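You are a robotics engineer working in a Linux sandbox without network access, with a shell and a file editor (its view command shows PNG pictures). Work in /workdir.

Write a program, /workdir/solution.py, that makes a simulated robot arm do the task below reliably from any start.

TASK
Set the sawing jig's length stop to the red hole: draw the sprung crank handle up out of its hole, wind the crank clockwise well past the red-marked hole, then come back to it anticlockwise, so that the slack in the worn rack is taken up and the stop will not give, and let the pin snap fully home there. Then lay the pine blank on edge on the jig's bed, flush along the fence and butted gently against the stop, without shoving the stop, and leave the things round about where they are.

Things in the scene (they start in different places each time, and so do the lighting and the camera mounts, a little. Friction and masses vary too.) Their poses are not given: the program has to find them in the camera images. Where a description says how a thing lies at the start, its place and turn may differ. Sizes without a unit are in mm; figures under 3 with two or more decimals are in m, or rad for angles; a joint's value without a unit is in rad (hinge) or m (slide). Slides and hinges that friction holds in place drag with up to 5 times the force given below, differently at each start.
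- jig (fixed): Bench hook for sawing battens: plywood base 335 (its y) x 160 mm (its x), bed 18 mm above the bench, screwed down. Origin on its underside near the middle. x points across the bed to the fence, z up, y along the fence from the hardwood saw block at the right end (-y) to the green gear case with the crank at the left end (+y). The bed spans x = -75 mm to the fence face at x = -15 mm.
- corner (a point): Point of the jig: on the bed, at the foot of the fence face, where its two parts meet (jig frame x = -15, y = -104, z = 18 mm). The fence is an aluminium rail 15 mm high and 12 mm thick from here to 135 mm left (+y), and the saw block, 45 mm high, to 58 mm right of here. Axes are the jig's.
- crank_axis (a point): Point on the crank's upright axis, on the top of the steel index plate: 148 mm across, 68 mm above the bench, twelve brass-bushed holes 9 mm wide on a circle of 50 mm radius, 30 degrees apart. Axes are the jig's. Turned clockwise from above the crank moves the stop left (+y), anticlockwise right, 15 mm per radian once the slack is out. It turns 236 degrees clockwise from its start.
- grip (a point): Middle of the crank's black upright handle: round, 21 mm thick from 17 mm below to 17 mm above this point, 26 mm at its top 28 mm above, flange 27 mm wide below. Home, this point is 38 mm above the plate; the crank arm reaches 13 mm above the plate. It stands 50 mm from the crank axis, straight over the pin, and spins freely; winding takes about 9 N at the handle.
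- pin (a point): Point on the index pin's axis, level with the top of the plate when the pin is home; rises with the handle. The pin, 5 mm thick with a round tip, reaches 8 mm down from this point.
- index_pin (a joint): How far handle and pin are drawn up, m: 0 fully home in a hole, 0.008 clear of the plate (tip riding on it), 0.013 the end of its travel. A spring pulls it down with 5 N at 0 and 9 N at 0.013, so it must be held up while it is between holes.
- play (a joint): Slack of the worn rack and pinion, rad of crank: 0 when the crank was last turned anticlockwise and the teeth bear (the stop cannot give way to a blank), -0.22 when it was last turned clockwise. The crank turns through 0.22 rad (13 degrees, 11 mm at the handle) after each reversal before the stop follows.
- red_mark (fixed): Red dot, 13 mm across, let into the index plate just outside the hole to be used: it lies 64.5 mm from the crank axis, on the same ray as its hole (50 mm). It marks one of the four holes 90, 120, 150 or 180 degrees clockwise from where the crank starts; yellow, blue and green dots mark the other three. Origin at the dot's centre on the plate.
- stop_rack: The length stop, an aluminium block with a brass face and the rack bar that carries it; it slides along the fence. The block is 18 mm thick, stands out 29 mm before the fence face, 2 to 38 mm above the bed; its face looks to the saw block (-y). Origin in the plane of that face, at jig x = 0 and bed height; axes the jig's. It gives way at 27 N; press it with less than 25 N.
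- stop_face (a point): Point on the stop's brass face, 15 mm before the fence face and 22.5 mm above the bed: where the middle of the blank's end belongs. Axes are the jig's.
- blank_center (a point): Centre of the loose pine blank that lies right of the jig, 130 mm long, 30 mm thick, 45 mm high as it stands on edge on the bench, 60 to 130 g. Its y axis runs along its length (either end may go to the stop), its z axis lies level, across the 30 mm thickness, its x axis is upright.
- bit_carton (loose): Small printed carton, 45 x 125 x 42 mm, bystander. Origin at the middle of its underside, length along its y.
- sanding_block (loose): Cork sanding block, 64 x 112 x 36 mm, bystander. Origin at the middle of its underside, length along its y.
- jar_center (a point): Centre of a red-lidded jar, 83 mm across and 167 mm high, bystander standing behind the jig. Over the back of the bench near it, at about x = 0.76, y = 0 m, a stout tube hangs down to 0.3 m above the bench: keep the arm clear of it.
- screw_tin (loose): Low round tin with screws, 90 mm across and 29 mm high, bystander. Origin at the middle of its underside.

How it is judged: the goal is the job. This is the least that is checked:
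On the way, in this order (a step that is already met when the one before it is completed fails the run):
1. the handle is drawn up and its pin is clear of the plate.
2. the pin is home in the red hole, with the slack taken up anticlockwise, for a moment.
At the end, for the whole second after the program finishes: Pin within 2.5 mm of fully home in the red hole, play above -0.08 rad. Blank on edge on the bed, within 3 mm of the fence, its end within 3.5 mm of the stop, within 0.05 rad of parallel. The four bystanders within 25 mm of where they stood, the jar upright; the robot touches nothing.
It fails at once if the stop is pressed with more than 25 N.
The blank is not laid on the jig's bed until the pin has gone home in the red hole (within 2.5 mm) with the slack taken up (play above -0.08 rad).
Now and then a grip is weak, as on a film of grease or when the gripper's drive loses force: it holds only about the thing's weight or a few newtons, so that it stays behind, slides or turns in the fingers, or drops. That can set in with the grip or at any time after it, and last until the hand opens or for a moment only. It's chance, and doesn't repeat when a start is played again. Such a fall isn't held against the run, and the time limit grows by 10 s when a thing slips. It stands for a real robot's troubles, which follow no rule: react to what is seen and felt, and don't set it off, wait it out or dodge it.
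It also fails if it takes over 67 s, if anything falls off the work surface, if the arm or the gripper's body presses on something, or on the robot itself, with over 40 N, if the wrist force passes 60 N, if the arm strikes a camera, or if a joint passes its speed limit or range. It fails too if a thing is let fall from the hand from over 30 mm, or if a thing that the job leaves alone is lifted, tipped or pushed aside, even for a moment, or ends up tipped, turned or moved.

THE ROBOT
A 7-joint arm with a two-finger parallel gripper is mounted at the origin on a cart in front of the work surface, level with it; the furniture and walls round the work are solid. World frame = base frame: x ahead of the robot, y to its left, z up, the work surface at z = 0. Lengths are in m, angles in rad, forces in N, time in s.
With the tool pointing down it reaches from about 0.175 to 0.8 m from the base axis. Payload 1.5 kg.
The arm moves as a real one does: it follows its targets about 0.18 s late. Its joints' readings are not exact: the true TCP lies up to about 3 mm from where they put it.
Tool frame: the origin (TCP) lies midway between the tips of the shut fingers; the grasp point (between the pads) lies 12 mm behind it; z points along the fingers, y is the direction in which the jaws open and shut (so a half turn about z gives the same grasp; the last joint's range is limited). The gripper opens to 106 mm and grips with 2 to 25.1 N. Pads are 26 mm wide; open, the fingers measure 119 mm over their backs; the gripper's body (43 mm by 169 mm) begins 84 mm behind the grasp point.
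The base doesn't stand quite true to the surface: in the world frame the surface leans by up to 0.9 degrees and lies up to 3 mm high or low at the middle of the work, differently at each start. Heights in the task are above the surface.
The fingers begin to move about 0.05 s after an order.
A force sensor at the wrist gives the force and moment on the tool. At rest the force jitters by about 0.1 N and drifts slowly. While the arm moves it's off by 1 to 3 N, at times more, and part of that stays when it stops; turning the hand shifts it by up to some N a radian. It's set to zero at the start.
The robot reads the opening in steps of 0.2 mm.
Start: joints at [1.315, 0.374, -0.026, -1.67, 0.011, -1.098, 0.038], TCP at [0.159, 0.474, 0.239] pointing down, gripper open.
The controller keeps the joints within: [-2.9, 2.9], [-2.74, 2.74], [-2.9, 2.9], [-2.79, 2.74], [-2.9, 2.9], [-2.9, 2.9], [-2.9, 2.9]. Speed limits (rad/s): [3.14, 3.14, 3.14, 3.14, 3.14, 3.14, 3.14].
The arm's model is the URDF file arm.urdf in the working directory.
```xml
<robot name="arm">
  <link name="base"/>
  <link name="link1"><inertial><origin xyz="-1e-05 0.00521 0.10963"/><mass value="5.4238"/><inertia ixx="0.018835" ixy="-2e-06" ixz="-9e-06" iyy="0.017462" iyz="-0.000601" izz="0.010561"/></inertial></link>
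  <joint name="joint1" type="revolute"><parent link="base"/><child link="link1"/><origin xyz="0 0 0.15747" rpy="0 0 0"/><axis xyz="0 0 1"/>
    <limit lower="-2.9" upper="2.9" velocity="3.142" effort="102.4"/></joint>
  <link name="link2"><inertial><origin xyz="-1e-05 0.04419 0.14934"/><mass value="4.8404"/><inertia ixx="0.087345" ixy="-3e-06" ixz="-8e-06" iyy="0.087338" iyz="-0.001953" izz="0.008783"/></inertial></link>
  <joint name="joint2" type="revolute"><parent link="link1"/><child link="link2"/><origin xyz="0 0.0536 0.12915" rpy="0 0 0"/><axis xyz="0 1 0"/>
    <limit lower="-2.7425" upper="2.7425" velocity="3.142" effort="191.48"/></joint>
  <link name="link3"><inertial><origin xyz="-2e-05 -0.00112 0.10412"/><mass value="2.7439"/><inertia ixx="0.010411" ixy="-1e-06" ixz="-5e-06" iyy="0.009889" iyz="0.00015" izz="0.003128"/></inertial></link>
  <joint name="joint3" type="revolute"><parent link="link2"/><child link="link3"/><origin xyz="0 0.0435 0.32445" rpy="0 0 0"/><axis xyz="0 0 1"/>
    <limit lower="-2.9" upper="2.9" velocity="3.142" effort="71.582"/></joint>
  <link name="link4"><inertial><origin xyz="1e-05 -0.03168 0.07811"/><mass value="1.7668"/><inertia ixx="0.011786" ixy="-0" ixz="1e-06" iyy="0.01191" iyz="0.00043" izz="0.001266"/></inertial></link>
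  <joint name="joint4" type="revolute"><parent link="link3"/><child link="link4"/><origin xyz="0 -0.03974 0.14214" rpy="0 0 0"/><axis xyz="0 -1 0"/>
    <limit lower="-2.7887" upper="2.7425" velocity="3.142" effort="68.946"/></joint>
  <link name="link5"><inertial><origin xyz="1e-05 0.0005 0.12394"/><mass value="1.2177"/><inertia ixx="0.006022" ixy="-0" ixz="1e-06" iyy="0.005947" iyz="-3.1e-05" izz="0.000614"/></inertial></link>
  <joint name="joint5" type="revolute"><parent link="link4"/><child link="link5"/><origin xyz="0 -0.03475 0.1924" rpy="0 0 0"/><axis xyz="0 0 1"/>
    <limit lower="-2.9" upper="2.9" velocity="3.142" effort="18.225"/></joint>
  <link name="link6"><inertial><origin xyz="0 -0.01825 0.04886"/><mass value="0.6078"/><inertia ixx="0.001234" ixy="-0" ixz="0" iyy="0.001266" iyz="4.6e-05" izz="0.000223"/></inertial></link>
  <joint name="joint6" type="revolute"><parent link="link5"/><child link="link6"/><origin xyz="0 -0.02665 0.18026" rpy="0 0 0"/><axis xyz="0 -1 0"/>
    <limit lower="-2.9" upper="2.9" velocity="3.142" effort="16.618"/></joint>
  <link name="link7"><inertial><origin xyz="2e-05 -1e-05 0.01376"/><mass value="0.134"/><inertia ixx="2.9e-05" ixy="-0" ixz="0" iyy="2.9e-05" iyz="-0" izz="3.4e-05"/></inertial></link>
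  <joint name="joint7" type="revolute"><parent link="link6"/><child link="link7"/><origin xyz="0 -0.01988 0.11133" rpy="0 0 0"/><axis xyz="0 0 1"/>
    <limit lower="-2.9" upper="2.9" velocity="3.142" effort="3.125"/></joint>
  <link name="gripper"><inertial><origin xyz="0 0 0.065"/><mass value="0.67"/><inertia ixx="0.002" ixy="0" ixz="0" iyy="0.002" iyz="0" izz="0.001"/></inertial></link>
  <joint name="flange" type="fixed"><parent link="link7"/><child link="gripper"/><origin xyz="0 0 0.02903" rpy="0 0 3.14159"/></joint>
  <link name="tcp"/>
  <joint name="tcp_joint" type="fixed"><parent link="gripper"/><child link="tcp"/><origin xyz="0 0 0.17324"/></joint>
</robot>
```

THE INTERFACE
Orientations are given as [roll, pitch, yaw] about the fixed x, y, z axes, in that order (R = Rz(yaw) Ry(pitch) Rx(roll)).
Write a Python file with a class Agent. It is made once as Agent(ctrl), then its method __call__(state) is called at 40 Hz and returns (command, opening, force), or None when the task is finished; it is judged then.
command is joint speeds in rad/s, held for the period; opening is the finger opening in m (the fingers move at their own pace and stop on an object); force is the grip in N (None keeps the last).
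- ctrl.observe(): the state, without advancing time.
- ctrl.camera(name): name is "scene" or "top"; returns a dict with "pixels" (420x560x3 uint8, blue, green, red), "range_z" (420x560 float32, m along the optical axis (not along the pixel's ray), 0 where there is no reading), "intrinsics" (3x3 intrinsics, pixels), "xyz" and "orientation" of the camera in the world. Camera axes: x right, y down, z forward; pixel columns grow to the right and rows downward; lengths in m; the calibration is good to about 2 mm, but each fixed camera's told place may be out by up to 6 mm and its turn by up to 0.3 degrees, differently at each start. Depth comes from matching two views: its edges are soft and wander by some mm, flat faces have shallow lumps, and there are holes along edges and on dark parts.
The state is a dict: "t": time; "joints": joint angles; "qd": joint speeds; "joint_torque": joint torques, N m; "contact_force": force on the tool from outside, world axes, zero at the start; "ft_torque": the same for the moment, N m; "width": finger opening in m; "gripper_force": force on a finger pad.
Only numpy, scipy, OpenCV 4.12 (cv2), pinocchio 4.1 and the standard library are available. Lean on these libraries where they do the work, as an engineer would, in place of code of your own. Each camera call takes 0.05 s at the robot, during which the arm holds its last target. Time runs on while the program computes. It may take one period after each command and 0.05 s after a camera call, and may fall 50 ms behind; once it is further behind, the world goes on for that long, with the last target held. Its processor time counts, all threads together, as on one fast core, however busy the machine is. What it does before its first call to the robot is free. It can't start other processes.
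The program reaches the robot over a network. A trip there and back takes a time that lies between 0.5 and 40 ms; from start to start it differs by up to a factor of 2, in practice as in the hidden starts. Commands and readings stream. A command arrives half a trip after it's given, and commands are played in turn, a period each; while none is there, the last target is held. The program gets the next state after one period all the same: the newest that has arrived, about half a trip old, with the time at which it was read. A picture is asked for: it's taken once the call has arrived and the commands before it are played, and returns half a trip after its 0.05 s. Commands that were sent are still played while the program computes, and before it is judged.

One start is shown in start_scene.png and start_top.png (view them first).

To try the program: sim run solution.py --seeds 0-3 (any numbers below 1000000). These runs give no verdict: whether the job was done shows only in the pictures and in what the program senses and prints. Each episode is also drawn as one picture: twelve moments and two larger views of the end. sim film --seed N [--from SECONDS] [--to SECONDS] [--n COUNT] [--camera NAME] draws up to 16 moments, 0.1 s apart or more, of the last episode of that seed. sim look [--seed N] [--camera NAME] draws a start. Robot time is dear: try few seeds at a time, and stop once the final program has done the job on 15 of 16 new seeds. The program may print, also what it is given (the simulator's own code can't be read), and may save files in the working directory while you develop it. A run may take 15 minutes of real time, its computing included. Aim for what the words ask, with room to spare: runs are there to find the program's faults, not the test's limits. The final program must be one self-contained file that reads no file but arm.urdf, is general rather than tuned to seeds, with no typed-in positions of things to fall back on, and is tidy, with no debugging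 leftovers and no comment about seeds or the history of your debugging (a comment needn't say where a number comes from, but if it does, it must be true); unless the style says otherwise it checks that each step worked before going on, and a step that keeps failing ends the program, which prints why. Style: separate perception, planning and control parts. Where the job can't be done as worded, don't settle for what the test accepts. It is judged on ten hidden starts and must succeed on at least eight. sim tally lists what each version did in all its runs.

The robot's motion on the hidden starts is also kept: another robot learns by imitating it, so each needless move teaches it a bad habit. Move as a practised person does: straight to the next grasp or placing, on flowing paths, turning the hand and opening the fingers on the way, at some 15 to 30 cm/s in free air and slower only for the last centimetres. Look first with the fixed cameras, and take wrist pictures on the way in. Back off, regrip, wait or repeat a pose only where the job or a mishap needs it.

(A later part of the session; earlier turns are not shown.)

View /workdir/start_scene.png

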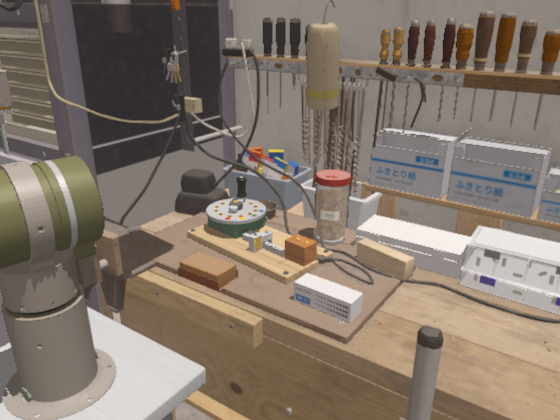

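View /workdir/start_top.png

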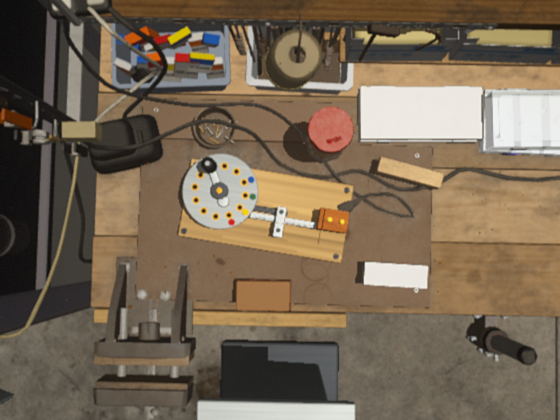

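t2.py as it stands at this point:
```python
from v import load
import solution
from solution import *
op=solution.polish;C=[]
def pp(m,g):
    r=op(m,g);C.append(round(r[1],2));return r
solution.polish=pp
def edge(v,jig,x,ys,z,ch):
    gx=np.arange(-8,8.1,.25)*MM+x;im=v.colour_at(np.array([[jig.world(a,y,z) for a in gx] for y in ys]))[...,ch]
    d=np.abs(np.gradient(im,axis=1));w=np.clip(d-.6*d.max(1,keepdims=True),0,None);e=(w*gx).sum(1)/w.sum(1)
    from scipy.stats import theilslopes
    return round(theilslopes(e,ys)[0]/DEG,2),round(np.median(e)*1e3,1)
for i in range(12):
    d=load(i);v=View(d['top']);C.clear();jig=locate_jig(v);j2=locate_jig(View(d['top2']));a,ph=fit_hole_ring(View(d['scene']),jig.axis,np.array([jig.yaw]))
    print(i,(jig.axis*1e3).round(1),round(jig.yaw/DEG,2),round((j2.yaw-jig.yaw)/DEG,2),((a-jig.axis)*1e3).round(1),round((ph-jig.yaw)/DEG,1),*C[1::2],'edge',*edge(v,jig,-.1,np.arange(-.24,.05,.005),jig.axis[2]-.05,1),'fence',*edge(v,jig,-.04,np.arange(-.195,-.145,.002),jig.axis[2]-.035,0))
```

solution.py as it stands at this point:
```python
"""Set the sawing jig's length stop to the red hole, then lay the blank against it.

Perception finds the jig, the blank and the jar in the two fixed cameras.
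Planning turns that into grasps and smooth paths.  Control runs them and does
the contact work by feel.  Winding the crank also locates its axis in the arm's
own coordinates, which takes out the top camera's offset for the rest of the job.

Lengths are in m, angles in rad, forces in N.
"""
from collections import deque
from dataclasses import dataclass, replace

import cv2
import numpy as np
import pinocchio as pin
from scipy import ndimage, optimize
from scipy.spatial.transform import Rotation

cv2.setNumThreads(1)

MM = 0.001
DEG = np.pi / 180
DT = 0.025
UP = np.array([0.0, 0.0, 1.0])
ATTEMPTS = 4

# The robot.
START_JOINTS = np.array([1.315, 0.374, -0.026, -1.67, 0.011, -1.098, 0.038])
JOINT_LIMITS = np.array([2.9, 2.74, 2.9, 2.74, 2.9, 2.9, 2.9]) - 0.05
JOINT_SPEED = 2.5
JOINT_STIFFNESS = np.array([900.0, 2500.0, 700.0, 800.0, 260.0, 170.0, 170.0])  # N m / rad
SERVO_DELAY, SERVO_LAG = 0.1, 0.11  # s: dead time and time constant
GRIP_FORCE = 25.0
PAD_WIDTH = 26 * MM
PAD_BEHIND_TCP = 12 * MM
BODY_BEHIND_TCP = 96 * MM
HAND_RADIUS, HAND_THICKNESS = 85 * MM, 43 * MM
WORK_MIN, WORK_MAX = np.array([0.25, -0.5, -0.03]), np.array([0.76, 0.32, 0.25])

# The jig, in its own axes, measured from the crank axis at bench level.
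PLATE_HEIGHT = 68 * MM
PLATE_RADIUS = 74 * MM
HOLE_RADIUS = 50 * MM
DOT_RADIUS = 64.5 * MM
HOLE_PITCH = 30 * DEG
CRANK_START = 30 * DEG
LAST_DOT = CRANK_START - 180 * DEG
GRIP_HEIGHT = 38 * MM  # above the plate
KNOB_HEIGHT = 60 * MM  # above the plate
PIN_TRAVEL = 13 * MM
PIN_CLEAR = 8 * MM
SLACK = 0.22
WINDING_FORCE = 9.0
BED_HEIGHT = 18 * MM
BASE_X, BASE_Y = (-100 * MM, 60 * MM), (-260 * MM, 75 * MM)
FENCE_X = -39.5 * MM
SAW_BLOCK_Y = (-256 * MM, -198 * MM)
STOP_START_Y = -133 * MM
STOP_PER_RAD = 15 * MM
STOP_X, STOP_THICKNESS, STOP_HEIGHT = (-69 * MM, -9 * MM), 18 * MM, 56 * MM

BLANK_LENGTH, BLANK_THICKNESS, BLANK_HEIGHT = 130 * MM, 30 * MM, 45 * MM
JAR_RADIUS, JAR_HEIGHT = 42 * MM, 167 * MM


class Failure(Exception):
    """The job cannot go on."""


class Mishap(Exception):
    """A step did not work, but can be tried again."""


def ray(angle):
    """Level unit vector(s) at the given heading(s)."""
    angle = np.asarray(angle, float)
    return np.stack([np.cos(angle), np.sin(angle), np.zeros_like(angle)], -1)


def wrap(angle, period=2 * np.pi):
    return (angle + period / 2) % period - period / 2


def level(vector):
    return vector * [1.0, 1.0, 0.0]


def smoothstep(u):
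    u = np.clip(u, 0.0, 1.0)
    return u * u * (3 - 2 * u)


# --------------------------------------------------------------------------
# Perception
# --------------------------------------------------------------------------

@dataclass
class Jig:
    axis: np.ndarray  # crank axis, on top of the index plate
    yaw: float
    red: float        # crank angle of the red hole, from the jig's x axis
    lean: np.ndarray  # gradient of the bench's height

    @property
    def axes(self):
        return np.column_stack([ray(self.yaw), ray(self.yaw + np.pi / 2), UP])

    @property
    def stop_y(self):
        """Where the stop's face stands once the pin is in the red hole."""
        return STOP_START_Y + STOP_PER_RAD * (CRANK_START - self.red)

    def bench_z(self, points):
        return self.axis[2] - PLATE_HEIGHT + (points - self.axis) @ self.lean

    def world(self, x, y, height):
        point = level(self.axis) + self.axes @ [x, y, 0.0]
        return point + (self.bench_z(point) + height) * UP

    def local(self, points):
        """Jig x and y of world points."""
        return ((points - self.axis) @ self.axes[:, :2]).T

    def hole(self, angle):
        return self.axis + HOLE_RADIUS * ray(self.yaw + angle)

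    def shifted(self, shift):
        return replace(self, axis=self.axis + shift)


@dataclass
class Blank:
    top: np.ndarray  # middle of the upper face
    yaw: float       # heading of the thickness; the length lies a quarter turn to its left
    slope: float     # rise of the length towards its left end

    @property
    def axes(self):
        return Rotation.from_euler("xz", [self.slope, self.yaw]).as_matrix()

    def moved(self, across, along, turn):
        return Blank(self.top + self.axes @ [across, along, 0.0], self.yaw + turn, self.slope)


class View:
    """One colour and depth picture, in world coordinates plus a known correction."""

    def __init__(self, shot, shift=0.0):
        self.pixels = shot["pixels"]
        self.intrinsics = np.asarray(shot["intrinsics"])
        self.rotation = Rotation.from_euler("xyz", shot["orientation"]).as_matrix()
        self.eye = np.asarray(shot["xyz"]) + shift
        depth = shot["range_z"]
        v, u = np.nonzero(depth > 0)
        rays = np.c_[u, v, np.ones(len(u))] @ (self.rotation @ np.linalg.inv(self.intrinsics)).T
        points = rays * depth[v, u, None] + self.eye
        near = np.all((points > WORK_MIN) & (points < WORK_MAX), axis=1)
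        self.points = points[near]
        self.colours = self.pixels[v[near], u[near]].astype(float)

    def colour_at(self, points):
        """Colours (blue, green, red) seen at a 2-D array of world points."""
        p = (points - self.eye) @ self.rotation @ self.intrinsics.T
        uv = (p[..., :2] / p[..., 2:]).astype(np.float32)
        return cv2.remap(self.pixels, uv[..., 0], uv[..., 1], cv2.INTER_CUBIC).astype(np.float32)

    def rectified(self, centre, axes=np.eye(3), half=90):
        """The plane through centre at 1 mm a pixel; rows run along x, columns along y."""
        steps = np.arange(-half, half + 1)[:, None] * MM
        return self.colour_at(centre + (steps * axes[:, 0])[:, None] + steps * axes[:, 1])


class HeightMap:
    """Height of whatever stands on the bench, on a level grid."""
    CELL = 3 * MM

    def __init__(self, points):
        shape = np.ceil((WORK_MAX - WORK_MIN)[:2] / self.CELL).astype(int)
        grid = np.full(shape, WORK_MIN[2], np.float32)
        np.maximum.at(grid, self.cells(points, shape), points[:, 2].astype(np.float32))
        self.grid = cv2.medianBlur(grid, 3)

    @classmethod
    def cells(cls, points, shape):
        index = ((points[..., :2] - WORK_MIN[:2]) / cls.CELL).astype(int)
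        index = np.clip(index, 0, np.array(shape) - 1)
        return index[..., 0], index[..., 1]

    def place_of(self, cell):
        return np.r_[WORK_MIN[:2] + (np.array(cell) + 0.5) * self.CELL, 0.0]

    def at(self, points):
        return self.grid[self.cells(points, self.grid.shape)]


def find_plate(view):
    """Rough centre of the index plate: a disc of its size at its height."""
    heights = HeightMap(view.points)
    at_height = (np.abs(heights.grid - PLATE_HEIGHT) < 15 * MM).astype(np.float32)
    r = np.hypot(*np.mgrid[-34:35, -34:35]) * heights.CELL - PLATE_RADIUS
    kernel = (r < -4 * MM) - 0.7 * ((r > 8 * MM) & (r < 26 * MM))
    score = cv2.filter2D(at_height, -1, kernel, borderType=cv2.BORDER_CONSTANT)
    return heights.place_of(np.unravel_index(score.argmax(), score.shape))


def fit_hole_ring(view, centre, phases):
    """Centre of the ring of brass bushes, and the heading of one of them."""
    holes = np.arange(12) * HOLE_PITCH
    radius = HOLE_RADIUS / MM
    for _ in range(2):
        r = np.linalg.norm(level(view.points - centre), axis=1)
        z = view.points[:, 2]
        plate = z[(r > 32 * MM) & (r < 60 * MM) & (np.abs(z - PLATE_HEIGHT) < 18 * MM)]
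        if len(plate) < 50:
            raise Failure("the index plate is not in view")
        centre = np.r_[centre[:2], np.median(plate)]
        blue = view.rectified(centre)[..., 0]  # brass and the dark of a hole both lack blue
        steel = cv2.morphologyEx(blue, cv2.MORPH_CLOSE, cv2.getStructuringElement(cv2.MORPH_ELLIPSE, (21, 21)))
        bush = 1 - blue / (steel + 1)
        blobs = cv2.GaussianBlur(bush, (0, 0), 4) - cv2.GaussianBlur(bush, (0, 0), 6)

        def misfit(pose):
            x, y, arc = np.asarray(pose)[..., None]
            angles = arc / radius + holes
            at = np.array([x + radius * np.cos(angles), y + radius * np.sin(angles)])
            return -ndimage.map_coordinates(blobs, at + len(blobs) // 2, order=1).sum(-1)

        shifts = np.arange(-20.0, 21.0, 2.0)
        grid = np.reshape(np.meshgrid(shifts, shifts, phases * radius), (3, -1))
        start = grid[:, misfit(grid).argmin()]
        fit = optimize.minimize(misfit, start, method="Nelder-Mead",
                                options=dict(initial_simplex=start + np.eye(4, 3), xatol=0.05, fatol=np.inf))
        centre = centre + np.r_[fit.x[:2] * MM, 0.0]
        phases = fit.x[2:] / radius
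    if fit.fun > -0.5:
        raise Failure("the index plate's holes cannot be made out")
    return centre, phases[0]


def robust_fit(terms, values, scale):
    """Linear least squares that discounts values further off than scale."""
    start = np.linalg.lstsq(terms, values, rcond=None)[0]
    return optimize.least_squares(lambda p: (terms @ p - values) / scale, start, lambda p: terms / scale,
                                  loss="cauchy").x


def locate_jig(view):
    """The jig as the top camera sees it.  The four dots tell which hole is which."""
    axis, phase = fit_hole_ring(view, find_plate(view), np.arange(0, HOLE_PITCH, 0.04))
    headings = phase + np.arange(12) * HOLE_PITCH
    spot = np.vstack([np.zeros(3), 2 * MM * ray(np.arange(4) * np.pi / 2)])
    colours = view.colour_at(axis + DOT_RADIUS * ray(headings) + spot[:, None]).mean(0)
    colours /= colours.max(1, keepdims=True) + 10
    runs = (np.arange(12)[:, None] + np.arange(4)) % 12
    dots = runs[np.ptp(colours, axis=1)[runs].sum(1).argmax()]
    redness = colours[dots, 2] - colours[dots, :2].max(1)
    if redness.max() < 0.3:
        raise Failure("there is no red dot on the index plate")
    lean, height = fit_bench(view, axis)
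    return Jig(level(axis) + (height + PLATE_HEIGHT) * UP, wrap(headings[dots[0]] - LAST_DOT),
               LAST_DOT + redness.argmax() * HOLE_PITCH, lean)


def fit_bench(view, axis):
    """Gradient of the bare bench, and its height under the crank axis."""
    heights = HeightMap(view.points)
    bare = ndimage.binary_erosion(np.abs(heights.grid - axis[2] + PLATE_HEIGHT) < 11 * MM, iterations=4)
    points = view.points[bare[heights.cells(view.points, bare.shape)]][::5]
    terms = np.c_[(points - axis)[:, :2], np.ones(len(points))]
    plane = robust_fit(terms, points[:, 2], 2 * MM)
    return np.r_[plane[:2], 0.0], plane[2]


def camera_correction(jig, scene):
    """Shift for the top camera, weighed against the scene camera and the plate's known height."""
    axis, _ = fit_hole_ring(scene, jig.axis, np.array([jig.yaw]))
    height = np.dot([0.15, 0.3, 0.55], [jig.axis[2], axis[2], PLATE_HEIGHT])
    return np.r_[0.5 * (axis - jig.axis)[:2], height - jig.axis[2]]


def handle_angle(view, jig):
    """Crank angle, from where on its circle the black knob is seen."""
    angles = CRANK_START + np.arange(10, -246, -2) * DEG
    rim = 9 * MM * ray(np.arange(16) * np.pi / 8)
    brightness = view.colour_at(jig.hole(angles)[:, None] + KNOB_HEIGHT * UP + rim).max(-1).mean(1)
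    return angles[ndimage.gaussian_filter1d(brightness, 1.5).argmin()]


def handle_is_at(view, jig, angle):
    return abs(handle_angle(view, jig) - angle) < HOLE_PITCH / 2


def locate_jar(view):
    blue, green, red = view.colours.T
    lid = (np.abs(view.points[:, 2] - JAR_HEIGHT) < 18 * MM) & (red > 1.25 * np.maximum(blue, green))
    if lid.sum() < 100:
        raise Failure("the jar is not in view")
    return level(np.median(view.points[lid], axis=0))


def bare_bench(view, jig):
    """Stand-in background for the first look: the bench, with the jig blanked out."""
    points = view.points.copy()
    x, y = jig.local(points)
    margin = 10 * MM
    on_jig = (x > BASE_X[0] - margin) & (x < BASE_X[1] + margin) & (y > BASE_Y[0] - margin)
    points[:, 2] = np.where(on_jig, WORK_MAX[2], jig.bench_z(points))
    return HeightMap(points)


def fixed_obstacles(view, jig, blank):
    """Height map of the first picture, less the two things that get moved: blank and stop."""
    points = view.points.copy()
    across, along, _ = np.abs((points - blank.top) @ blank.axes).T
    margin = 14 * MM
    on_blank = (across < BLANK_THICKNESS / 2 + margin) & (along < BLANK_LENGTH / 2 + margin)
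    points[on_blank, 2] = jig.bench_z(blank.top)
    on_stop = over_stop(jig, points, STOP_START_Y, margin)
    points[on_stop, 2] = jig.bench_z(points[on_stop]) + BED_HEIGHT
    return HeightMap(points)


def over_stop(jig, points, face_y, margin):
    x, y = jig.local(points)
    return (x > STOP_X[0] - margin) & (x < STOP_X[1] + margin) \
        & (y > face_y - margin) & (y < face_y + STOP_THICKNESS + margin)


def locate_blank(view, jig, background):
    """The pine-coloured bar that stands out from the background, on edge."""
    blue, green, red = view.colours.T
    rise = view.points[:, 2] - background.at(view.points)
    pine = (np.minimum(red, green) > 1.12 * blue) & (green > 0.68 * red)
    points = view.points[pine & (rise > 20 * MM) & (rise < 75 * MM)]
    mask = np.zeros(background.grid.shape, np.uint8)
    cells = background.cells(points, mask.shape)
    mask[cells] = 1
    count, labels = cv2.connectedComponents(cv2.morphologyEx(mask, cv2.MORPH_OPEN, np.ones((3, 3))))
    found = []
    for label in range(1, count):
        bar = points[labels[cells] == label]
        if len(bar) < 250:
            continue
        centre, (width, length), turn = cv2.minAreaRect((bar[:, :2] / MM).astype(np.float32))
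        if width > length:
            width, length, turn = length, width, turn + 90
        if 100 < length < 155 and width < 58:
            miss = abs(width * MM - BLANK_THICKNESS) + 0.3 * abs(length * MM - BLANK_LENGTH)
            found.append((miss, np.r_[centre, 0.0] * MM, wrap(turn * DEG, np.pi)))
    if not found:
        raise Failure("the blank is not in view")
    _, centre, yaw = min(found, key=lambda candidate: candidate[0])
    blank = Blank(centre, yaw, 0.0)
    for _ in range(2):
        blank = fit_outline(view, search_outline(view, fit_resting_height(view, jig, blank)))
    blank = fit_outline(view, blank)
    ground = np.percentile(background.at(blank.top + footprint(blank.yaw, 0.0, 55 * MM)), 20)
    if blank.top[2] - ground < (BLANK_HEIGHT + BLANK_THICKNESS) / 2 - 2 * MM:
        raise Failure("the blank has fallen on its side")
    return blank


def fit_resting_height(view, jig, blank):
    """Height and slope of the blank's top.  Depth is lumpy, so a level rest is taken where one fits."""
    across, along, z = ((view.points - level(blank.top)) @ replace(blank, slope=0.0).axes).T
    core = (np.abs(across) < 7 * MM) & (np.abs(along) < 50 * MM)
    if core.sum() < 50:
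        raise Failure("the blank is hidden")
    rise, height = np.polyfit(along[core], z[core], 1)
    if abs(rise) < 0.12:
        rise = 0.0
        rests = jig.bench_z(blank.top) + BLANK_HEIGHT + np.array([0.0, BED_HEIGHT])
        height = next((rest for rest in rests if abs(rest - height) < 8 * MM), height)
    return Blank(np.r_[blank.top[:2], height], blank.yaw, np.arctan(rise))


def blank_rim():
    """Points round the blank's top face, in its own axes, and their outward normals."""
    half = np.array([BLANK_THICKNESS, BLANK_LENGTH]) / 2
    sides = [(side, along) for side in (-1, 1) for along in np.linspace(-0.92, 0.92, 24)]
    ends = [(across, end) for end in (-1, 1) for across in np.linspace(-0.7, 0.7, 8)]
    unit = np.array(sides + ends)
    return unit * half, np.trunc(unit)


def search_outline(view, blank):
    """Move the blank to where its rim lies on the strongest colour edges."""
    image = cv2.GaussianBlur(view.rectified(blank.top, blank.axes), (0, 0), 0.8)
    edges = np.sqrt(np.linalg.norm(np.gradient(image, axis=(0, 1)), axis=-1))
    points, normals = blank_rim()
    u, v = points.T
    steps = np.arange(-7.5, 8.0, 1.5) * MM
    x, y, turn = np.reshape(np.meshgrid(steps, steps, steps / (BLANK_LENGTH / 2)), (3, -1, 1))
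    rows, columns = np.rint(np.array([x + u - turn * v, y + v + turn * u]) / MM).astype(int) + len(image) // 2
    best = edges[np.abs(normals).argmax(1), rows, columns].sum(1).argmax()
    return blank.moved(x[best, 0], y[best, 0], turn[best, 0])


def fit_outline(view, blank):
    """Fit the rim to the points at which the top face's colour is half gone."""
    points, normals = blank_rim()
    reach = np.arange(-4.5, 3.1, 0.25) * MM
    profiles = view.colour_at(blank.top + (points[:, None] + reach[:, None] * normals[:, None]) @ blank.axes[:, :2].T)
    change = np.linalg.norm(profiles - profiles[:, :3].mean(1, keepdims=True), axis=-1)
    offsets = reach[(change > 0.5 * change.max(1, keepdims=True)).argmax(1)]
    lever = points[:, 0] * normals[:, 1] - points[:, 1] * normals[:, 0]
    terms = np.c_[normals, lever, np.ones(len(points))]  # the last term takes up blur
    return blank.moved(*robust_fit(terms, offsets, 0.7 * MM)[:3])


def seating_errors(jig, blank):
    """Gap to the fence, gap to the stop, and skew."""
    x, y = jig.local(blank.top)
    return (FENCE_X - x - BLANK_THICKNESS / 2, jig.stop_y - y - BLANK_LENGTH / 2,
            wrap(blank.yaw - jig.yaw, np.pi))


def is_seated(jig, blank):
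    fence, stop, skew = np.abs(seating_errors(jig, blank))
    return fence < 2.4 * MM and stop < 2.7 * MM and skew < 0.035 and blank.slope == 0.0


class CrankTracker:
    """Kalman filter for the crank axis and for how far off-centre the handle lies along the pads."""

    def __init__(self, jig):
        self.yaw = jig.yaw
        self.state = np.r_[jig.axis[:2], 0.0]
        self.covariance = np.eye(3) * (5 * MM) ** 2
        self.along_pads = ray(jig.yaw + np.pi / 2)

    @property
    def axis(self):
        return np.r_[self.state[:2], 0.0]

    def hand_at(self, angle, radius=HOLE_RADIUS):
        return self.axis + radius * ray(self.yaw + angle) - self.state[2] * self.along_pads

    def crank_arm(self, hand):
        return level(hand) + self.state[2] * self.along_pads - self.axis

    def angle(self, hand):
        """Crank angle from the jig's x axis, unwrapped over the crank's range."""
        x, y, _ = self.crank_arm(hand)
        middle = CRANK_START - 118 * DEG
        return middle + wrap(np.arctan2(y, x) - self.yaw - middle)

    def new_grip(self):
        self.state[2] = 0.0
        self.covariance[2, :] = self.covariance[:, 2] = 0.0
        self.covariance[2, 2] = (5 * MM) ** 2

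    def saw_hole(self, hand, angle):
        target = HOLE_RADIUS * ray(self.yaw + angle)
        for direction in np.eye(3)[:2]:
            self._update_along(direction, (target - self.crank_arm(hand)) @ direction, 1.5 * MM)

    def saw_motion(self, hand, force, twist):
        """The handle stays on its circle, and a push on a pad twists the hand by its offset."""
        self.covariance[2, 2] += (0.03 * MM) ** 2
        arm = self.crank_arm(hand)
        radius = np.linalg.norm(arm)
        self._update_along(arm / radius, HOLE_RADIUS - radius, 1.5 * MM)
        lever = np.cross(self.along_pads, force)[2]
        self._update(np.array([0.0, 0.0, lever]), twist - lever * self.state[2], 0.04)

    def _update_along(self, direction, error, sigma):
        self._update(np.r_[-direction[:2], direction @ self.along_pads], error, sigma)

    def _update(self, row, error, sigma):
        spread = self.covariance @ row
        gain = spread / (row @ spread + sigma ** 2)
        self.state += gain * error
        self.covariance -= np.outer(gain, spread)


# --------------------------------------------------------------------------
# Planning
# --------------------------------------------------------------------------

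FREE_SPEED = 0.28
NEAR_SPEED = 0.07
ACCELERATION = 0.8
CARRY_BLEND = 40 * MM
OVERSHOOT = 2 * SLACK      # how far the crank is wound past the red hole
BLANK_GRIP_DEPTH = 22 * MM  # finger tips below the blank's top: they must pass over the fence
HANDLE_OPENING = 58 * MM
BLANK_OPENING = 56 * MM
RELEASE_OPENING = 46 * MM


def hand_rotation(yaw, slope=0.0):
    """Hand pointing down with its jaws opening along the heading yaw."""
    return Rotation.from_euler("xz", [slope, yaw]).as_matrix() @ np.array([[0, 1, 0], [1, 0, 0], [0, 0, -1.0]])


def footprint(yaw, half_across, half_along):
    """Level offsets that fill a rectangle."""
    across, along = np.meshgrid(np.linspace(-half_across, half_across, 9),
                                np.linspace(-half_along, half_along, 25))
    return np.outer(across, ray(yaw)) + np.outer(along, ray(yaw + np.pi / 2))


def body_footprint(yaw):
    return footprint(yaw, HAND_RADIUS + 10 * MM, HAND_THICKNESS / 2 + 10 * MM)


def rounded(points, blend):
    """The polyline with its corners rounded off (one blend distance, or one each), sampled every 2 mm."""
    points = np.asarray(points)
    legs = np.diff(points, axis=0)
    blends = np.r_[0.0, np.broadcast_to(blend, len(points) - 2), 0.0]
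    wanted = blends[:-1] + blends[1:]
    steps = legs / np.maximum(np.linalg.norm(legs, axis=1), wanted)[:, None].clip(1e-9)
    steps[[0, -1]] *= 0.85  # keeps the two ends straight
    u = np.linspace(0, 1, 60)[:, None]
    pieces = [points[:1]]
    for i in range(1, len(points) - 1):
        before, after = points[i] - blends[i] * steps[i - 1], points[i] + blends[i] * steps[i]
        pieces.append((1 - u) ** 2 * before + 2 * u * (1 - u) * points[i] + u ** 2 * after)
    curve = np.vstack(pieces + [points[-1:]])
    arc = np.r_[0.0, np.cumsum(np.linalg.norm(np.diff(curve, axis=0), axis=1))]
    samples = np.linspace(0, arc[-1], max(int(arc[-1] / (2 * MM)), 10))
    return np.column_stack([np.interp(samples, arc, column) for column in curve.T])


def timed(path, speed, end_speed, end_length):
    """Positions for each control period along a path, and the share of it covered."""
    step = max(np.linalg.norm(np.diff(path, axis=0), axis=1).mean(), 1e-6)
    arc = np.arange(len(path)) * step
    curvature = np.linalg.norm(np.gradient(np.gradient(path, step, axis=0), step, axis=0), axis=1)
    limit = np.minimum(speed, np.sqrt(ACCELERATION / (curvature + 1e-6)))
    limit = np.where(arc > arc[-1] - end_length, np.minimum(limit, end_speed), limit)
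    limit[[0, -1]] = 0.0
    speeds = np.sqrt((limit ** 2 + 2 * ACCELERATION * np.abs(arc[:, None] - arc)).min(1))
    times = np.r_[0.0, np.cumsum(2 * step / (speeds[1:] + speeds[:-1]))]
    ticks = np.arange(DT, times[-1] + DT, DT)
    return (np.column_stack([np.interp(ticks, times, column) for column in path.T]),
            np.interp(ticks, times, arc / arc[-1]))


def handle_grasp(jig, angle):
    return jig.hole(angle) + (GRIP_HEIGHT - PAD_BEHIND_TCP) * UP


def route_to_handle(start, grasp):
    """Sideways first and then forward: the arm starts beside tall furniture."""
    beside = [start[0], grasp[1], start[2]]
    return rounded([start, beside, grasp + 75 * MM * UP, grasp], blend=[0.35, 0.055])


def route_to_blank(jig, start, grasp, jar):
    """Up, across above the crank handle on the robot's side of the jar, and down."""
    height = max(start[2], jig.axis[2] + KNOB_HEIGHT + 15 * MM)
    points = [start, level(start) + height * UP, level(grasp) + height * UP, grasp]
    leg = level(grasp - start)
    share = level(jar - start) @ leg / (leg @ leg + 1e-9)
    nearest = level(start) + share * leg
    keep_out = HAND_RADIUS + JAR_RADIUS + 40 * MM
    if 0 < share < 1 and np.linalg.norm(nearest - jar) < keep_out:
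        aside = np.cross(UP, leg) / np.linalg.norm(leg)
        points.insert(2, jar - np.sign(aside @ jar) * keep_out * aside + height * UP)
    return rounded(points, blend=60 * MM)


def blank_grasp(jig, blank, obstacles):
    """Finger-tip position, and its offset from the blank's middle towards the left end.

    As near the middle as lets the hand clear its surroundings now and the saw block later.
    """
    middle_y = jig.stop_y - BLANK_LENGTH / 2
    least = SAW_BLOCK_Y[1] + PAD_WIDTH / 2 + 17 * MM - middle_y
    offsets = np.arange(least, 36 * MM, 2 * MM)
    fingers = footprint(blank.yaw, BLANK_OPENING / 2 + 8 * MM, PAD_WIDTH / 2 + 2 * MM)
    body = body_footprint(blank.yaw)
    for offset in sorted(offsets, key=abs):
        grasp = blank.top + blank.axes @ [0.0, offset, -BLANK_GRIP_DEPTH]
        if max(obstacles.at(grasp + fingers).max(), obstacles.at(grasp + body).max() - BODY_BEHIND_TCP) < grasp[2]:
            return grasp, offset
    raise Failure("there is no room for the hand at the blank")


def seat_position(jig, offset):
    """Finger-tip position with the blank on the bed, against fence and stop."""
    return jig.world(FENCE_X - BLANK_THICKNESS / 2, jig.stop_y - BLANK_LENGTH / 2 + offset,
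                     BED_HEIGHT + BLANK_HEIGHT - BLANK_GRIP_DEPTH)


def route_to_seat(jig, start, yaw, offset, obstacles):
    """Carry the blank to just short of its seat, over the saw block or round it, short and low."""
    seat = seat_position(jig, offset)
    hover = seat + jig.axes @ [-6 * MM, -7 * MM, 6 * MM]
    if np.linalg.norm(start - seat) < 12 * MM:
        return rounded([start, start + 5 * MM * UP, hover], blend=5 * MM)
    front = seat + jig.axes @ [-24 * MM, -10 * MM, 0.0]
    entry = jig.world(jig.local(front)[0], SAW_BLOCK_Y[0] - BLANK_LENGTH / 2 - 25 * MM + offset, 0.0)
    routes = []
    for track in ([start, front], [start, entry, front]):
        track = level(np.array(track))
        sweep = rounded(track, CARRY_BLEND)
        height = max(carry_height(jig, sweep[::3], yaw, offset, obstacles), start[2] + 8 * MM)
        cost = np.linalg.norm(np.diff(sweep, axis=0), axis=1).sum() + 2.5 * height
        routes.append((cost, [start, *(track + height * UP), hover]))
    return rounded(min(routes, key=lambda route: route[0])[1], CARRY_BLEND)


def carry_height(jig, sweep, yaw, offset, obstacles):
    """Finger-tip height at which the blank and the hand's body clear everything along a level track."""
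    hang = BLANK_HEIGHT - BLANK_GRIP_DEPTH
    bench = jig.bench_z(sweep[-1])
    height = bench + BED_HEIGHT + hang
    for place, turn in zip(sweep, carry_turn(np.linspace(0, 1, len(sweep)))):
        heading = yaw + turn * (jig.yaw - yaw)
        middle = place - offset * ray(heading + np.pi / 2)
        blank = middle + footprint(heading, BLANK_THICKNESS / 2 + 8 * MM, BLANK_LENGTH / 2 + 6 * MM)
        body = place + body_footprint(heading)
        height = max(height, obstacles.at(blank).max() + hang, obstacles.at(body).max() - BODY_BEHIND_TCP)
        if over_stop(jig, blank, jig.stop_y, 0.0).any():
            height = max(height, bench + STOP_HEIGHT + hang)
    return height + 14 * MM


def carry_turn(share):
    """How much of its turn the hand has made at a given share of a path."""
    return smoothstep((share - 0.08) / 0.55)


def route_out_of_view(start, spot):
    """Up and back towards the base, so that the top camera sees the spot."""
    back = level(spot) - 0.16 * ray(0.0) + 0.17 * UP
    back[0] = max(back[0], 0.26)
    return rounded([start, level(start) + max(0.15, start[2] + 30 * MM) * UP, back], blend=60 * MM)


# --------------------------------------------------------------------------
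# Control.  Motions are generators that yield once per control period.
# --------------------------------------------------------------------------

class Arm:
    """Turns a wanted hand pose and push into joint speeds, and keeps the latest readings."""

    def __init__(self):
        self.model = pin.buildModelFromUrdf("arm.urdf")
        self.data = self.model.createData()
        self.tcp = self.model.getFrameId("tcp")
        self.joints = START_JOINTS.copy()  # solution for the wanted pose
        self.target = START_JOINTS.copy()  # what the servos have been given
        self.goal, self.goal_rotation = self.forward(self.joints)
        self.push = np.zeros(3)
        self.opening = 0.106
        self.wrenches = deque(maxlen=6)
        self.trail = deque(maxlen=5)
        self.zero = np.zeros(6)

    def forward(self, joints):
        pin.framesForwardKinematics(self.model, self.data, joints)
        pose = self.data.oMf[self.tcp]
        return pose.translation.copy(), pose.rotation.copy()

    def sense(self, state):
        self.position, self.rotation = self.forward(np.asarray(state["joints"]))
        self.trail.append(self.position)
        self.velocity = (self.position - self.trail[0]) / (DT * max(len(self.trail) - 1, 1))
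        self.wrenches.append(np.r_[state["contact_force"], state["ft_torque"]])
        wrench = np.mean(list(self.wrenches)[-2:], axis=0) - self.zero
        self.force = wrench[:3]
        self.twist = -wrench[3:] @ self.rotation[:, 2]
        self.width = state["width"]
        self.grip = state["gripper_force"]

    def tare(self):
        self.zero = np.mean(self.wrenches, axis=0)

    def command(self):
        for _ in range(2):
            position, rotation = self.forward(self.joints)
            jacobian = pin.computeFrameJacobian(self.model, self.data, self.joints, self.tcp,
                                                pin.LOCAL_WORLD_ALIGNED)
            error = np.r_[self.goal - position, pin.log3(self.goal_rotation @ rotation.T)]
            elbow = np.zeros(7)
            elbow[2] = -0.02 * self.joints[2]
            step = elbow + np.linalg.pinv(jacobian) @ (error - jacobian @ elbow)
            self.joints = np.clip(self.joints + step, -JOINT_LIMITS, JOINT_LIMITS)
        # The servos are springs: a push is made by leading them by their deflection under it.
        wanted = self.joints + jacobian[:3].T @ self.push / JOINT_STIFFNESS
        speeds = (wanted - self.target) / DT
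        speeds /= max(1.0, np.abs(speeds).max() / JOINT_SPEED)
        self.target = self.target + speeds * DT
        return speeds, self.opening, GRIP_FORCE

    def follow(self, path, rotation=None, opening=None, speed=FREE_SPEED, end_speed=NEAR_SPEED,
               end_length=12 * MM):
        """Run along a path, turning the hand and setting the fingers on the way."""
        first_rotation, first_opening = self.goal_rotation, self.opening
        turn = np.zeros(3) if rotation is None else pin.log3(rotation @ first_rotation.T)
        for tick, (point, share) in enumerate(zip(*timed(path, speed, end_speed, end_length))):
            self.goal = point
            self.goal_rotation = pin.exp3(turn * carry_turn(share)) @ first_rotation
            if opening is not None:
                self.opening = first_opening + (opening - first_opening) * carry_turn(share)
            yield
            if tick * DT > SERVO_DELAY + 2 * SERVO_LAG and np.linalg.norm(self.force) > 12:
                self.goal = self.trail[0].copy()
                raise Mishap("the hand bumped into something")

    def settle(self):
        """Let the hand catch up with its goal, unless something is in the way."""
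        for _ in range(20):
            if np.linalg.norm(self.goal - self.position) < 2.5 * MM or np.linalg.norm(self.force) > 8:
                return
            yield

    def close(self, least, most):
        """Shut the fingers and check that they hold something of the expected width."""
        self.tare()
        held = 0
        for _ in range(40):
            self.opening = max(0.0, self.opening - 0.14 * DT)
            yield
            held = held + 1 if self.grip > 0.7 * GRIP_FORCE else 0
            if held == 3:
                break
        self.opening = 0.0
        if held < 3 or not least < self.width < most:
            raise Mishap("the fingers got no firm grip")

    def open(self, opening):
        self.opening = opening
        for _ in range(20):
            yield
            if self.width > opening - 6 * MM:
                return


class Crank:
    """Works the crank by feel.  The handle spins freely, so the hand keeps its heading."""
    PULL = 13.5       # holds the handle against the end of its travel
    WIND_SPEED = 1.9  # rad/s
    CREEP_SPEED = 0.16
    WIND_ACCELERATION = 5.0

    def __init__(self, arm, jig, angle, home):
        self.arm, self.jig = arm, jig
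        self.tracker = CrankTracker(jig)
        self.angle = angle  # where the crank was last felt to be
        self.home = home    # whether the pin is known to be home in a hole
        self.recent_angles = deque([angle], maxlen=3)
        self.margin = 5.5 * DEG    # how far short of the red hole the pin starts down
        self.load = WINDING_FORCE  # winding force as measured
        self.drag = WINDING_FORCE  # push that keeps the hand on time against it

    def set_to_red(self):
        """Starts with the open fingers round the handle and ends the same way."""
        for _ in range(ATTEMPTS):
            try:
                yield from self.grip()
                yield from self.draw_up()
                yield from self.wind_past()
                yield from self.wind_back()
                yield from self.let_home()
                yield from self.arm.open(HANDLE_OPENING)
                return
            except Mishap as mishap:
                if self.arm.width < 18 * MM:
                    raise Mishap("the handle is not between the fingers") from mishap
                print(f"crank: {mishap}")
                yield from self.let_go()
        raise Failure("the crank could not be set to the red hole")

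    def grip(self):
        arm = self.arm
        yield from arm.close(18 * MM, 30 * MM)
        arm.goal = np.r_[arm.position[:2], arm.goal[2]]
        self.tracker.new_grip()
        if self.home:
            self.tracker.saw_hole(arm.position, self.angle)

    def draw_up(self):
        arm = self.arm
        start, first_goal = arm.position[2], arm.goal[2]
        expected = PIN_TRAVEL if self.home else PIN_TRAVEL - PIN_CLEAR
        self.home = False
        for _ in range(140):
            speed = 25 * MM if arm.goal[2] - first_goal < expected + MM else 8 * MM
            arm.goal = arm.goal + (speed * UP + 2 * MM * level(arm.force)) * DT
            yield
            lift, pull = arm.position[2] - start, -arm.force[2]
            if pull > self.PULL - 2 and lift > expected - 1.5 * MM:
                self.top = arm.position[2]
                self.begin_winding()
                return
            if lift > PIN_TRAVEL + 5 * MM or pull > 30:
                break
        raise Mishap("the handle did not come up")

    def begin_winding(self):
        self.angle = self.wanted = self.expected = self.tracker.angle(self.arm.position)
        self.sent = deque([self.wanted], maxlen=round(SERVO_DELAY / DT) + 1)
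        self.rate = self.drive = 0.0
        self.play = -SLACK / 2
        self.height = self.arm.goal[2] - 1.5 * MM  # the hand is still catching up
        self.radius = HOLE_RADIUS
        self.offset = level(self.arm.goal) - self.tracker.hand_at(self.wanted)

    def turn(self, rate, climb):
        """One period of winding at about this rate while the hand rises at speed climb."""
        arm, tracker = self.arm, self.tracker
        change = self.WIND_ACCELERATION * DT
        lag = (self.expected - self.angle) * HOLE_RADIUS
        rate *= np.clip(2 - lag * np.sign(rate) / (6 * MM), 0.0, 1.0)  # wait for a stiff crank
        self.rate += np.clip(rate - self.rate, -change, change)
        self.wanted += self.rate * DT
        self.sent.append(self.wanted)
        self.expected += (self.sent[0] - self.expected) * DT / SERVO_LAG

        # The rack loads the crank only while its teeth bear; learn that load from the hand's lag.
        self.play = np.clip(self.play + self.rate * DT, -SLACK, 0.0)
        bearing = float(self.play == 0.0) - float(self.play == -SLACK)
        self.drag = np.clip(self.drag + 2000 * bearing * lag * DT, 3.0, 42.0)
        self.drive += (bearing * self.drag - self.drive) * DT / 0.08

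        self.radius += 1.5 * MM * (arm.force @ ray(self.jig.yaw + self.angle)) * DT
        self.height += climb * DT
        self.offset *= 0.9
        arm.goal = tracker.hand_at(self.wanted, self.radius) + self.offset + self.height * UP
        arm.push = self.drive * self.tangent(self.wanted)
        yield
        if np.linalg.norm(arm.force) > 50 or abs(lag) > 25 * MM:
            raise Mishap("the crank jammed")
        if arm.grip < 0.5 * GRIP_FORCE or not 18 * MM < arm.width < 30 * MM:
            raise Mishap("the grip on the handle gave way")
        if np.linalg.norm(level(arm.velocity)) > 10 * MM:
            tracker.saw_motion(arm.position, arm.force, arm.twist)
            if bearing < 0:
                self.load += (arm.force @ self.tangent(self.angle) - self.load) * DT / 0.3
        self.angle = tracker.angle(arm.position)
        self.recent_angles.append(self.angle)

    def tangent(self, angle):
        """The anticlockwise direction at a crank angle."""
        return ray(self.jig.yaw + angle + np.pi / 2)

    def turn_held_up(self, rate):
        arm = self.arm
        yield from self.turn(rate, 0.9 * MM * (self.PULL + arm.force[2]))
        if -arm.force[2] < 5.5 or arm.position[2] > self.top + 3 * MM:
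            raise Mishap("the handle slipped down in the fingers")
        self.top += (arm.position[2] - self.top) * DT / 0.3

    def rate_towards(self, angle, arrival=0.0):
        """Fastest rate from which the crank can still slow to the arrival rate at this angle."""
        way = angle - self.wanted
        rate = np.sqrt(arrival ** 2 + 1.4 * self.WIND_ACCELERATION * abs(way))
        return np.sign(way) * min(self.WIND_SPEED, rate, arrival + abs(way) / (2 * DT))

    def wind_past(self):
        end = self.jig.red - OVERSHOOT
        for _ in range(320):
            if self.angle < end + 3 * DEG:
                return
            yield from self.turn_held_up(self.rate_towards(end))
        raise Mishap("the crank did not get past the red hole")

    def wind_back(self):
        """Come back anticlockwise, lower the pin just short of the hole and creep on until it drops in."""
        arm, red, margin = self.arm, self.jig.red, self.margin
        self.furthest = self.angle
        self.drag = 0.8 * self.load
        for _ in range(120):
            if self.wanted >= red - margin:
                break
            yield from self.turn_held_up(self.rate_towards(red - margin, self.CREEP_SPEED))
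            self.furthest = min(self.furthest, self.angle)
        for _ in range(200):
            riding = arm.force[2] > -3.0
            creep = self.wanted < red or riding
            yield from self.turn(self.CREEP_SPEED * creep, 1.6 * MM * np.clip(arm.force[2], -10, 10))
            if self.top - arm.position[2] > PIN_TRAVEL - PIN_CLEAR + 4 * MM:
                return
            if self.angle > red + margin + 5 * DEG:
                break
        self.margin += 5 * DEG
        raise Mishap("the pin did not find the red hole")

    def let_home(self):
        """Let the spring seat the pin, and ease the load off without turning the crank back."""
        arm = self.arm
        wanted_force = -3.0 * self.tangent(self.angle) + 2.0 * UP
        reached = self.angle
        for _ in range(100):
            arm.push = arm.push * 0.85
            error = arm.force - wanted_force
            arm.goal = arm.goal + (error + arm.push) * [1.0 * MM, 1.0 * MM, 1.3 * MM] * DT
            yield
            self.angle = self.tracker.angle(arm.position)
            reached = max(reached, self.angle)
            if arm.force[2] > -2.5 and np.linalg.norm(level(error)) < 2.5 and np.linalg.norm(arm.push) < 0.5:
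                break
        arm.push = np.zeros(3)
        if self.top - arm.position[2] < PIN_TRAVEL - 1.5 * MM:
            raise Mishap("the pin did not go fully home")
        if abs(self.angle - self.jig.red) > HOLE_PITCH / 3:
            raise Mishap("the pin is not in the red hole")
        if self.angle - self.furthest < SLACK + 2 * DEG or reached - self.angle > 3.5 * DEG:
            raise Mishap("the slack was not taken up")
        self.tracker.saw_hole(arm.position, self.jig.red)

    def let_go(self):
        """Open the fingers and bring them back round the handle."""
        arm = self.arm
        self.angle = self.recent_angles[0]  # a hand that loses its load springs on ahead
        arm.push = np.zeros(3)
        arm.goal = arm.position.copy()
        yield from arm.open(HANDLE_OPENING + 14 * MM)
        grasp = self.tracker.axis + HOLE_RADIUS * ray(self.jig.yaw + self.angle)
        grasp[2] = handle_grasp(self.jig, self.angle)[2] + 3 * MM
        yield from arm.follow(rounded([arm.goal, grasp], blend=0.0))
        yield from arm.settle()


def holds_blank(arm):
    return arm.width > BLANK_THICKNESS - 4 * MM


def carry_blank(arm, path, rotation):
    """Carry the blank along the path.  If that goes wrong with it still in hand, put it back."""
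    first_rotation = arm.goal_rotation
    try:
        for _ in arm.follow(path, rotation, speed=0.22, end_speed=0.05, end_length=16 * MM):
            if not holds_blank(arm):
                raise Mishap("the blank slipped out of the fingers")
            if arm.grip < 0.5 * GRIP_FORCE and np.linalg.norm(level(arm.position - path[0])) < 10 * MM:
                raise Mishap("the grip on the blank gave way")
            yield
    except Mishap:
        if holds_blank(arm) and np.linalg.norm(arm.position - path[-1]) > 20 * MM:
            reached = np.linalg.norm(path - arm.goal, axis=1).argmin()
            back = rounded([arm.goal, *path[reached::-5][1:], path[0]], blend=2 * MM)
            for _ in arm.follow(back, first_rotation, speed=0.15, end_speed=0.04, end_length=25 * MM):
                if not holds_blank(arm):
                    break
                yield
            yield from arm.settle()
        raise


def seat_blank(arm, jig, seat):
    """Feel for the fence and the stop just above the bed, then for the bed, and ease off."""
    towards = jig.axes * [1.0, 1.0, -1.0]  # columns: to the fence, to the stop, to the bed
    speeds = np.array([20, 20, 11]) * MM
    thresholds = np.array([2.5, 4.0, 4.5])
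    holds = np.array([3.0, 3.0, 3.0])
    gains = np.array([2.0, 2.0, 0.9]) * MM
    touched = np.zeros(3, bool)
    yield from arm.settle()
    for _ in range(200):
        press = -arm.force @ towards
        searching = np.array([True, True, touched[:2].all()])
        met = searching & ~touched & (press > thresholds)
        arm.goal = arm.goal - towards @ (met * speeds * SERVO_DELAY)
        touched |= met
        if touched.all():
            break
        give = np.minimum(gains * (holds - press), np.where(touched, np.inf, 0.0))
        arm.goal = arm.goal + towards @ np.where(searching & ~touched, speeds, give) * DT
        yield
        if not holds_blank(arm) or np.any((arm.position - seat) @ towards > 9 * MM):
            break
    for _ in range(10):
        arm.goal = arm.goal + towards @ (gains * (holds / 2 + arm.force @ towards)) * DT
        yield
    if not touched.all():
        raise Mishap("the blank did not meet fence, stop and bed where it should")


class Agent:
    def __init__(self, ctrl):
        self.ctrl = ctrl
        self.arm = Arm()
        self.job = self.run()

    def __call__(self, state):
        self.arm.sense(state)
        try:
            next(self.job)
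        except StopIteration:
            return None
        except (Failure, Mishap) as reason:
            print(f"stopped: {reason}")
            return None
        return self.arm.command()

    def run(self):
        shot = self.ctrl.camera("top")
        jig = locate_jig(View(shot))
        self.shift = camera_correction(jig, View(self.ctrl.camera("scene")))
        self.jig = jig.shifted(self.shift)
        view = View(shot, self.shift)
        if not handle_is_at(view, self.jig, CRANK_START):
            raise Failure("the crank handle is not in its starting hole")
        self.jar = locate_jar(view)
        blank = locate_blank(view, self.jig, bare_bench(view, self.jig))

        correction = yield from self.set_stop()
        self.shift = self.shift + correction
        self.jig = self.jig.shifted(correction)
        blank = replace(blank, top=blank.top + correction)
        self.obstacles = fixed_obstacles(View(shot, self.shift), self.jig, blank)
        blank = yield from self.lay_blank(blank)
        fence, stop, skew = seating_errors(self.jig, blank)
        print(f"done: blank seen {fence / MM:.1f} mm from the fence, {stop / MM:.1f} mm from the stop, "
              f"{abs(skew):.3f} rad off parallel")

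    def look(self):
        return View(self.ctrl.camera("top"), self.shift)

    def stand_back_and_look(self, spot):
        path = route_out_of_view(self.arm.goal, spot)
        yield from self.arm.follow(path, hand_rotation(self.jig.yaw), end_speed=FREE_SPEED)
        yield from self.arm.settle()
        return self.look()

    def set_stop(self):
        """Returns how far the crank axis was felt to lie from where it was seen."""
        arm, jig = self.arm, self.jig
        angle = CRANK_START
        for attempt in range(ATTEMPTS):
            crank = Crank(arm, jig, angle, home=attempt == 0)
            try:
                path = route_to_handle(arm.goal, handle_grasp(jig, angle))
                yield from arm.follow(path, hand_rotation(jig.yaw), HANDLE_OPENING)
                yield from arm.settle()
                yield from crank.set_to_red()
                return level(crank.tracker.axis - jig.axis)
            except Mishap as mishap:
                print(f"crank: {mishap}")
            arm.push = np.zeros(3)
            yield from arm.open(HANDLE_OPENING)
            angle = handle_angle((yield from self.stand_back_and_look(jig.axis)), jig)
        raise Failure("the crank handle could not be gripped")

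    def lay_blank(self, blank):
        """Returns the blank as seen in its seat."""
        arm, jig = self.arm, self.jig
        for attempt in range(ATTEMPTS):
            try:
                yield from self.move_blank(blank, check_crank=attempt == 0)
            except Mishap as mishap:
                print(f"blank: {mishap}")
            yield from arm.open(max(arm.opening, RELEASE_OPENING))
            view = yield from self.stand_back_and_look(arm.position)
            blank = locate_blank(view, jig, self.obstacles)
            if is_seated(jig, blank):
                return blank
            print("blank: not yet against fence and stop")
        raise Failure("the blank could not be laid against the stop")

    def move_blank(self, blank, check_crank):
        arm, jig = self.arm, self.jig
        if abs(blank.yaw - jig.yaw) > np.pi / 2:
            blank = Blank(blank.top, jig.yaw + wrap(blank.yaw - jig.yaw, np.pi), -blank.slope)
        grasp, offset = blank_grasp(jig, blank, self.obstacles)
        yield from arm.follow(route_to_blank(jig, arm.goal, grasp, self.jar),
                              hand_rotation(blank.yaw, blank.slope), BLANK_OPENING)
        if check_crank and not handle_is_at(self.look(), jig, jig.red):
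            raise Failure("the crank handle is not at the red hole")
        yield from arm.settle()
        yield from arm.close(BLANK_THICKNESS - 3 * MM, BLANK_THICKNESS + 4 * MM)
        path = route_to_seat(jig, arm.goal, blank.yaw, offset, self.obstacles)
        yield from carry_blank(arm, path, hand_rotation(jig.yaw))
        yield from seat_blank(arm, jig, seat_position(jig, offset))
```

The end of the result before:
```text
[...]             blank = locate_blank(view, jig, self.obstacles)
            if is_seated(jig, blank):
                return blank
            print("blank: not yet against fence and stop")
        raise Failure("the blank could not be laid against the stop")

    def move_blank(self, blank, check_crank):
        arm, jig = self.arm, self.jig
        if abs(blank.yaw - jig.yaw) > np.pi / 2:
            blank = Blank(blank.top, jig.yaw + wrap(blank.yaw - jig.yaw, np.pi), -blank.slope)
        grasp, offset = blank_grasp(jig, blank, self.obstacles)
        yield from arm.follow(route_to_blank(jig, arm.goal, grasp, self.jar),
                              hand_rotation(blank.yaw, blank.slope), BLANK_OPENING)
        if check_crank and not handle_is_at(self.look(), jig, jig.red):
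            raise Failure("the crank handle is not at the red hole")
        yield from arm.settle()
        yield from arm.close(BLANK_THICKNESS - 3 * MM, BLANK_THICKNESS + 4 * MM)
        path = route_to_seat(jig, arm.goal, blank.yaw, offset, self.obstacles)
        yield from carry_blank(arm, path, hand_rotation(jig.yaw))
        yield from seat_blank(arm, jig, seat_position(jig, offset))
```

```bash
cd /workdir; python3 - <<'E'
s=open('solution.py').read()
def R(a,b,n=1):
    global s
    assert s.count(a)>=1,a
    s=s.replace(a,b)
R('''    yield from arm.settle()
    for _ in range(200):
        press''','''    yield from arm.settle()
    if np.linalg.norm(arm.force) < 5:  # hanging free: what is read is the blank's weight and sensor drift
        arm.tare()
        yield
    for _ in range(200):
        press''')
R("carry_turn","turn_share")
R("level(spot) - 0.16 * ray(0.0) + 0.17 * UP","level(spot) + [-0.16, 0.0, 0.17]")
R("PIN_TRAVEL = 13 * MM\n","HANDLE_WIDTHS = (18 * MM, 30 * MM)  # finger openings that mean the handle is held\nPIN_TRAVEL = 13 * MM\n")
R("self.arm.width < 18 * MM","self.arm.width < HANDLE_WIDTHS[0]")
R("arm.close(18 * MM, 30 * MM)","arm.close(*HANDLE_WIDTHS)")
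R("not 18 * MM < arm.width < 30 * MM","not HANDLE_WIDTHS[0] < arm.width < HANDLE_WIDTHS[1]")
R('''        self.recent_angles = deque([angle], maxlen=3)
''','''        self.furthest = angle  # where it was turned back
        self.top = None     # height of the hand with the handle fully up
        self.recent_angles = deque([angle], maxlen=3)
''')
R('''        self.arm = Arm()
''','''        self.arm = Arm()
        self.shift = self.jig = self.jar = self.obstacles = None
''')
R('''    def draw_up(self):
''','''    def draw_up(self):
        """Lift against the spring until the end of the handle's travel is felt."""
''')
R('''    def begin_winding(self):
''','''    def begin_winding(self):
        """Start the winding servo from where the hand is now."""
''')
R("OVERSHOOT = 2 * SLACK      #","OVERSHOOT = 2 * SLACK       #")
R("# The jig, in its own axes, measured from the crank axis at bench level.","# The jig's build, in its own axes, with the origin on the bench under the crank axis.")
open('solution.py','w').write(s)
E
python3 -c "import solution"; sim run solution.py --seeds 100-107 | grep -v drawn
```

```text
seed 100: ran (20.4 s, 0.09 s of it while the program computed)
  peaks (forces smoothed over 0.04 s; joint_speed as a share of its limit): {'wrist_N': 19.22, 'joint_speed': 0.44}
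  printed:
    done: blank seen 0.1 mm from the fence, -0.8 mm from the stop, 0.001 rad off parallel
seed 101: ran (18.96 s)
  peaks (forces smoothed over 0.04 s; joint_speed as a share of its limit): {'wrist_N': 19.95, 'joint_speed': 0.39}
  printed:
    done: blank seen -0.3 mm from the fence, -0.7 mm from the stop, 0.006 rad off parallel
seed 102: ran (18.73 s, 0.05 s of it while the program computed)
  peaks (forces smoothed over 0.04 s; joint_speed as a share of its limit): {'wrist_N': 20.76, 'joint_speed': 0.36}
  printed:
    done: blank seen 0.8 mm from the fence, 2.0 mm from the stop, 0.008 rad off parallel
seed 103: ran (17.98 s, 0.12 s of it while the program computed)
  peaks (forces smoothed over 0.04 s; joint_speed as a share of its limit): {'wrist_N': 20.64, 'joint_speed': 0.44}
  printed:
    done: blank seen -0.6 mm from the fence, 0.0 mm from the stop, 0.003 rad off parallel
seed 104: ran (19.62 s, 0.11 s of it while the program computed)
  peaks (forces smoothed over 0.04 s; joint_speed as a share of its limit): {'wrist_N': 21.57, 'joint_speed': 0.32}
  printed:
    done: blank seen 0.5 mm from the fence, 0.3 mm from the stop, 0.007 rad off parallel
seed 105: ran (19.72 s, 0.06 s of it while the program computed)
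  peaks (forces smoothed over 0.04 s; joint_speed as a share of its limit): {'wrist_N': 18.89, 'joint_speed': 0.36}
  printed:
    done: blank seen 0.4 mm from the fence, 0.2 mm from the stop, 0.006 rad off parallel
seed 106: ran (19.18 s)
  peaks (forces smoothed over 0.04 s; joint_speed as a share of its limit): {'wrist_N': 21.2, 'joint_speed': 0.38}
  printed:
    done: blank seen -0.2 mm from the fence, 0.6 mm from the stop, 0.002 rad off parallel
seed 107: ran (18.66 s, 0.05 s of it while the program computed)
  peaks (forces smoothed over 0.04 s; joint_speed as a share of its limit): {'wrist_N': 19.53, 'joint_speed': 0.39}
  printed:
    done: blank seen 0.2 mm from the fence, 0.5 mm from the stop, 0.000 rad off parallel
8 run
```

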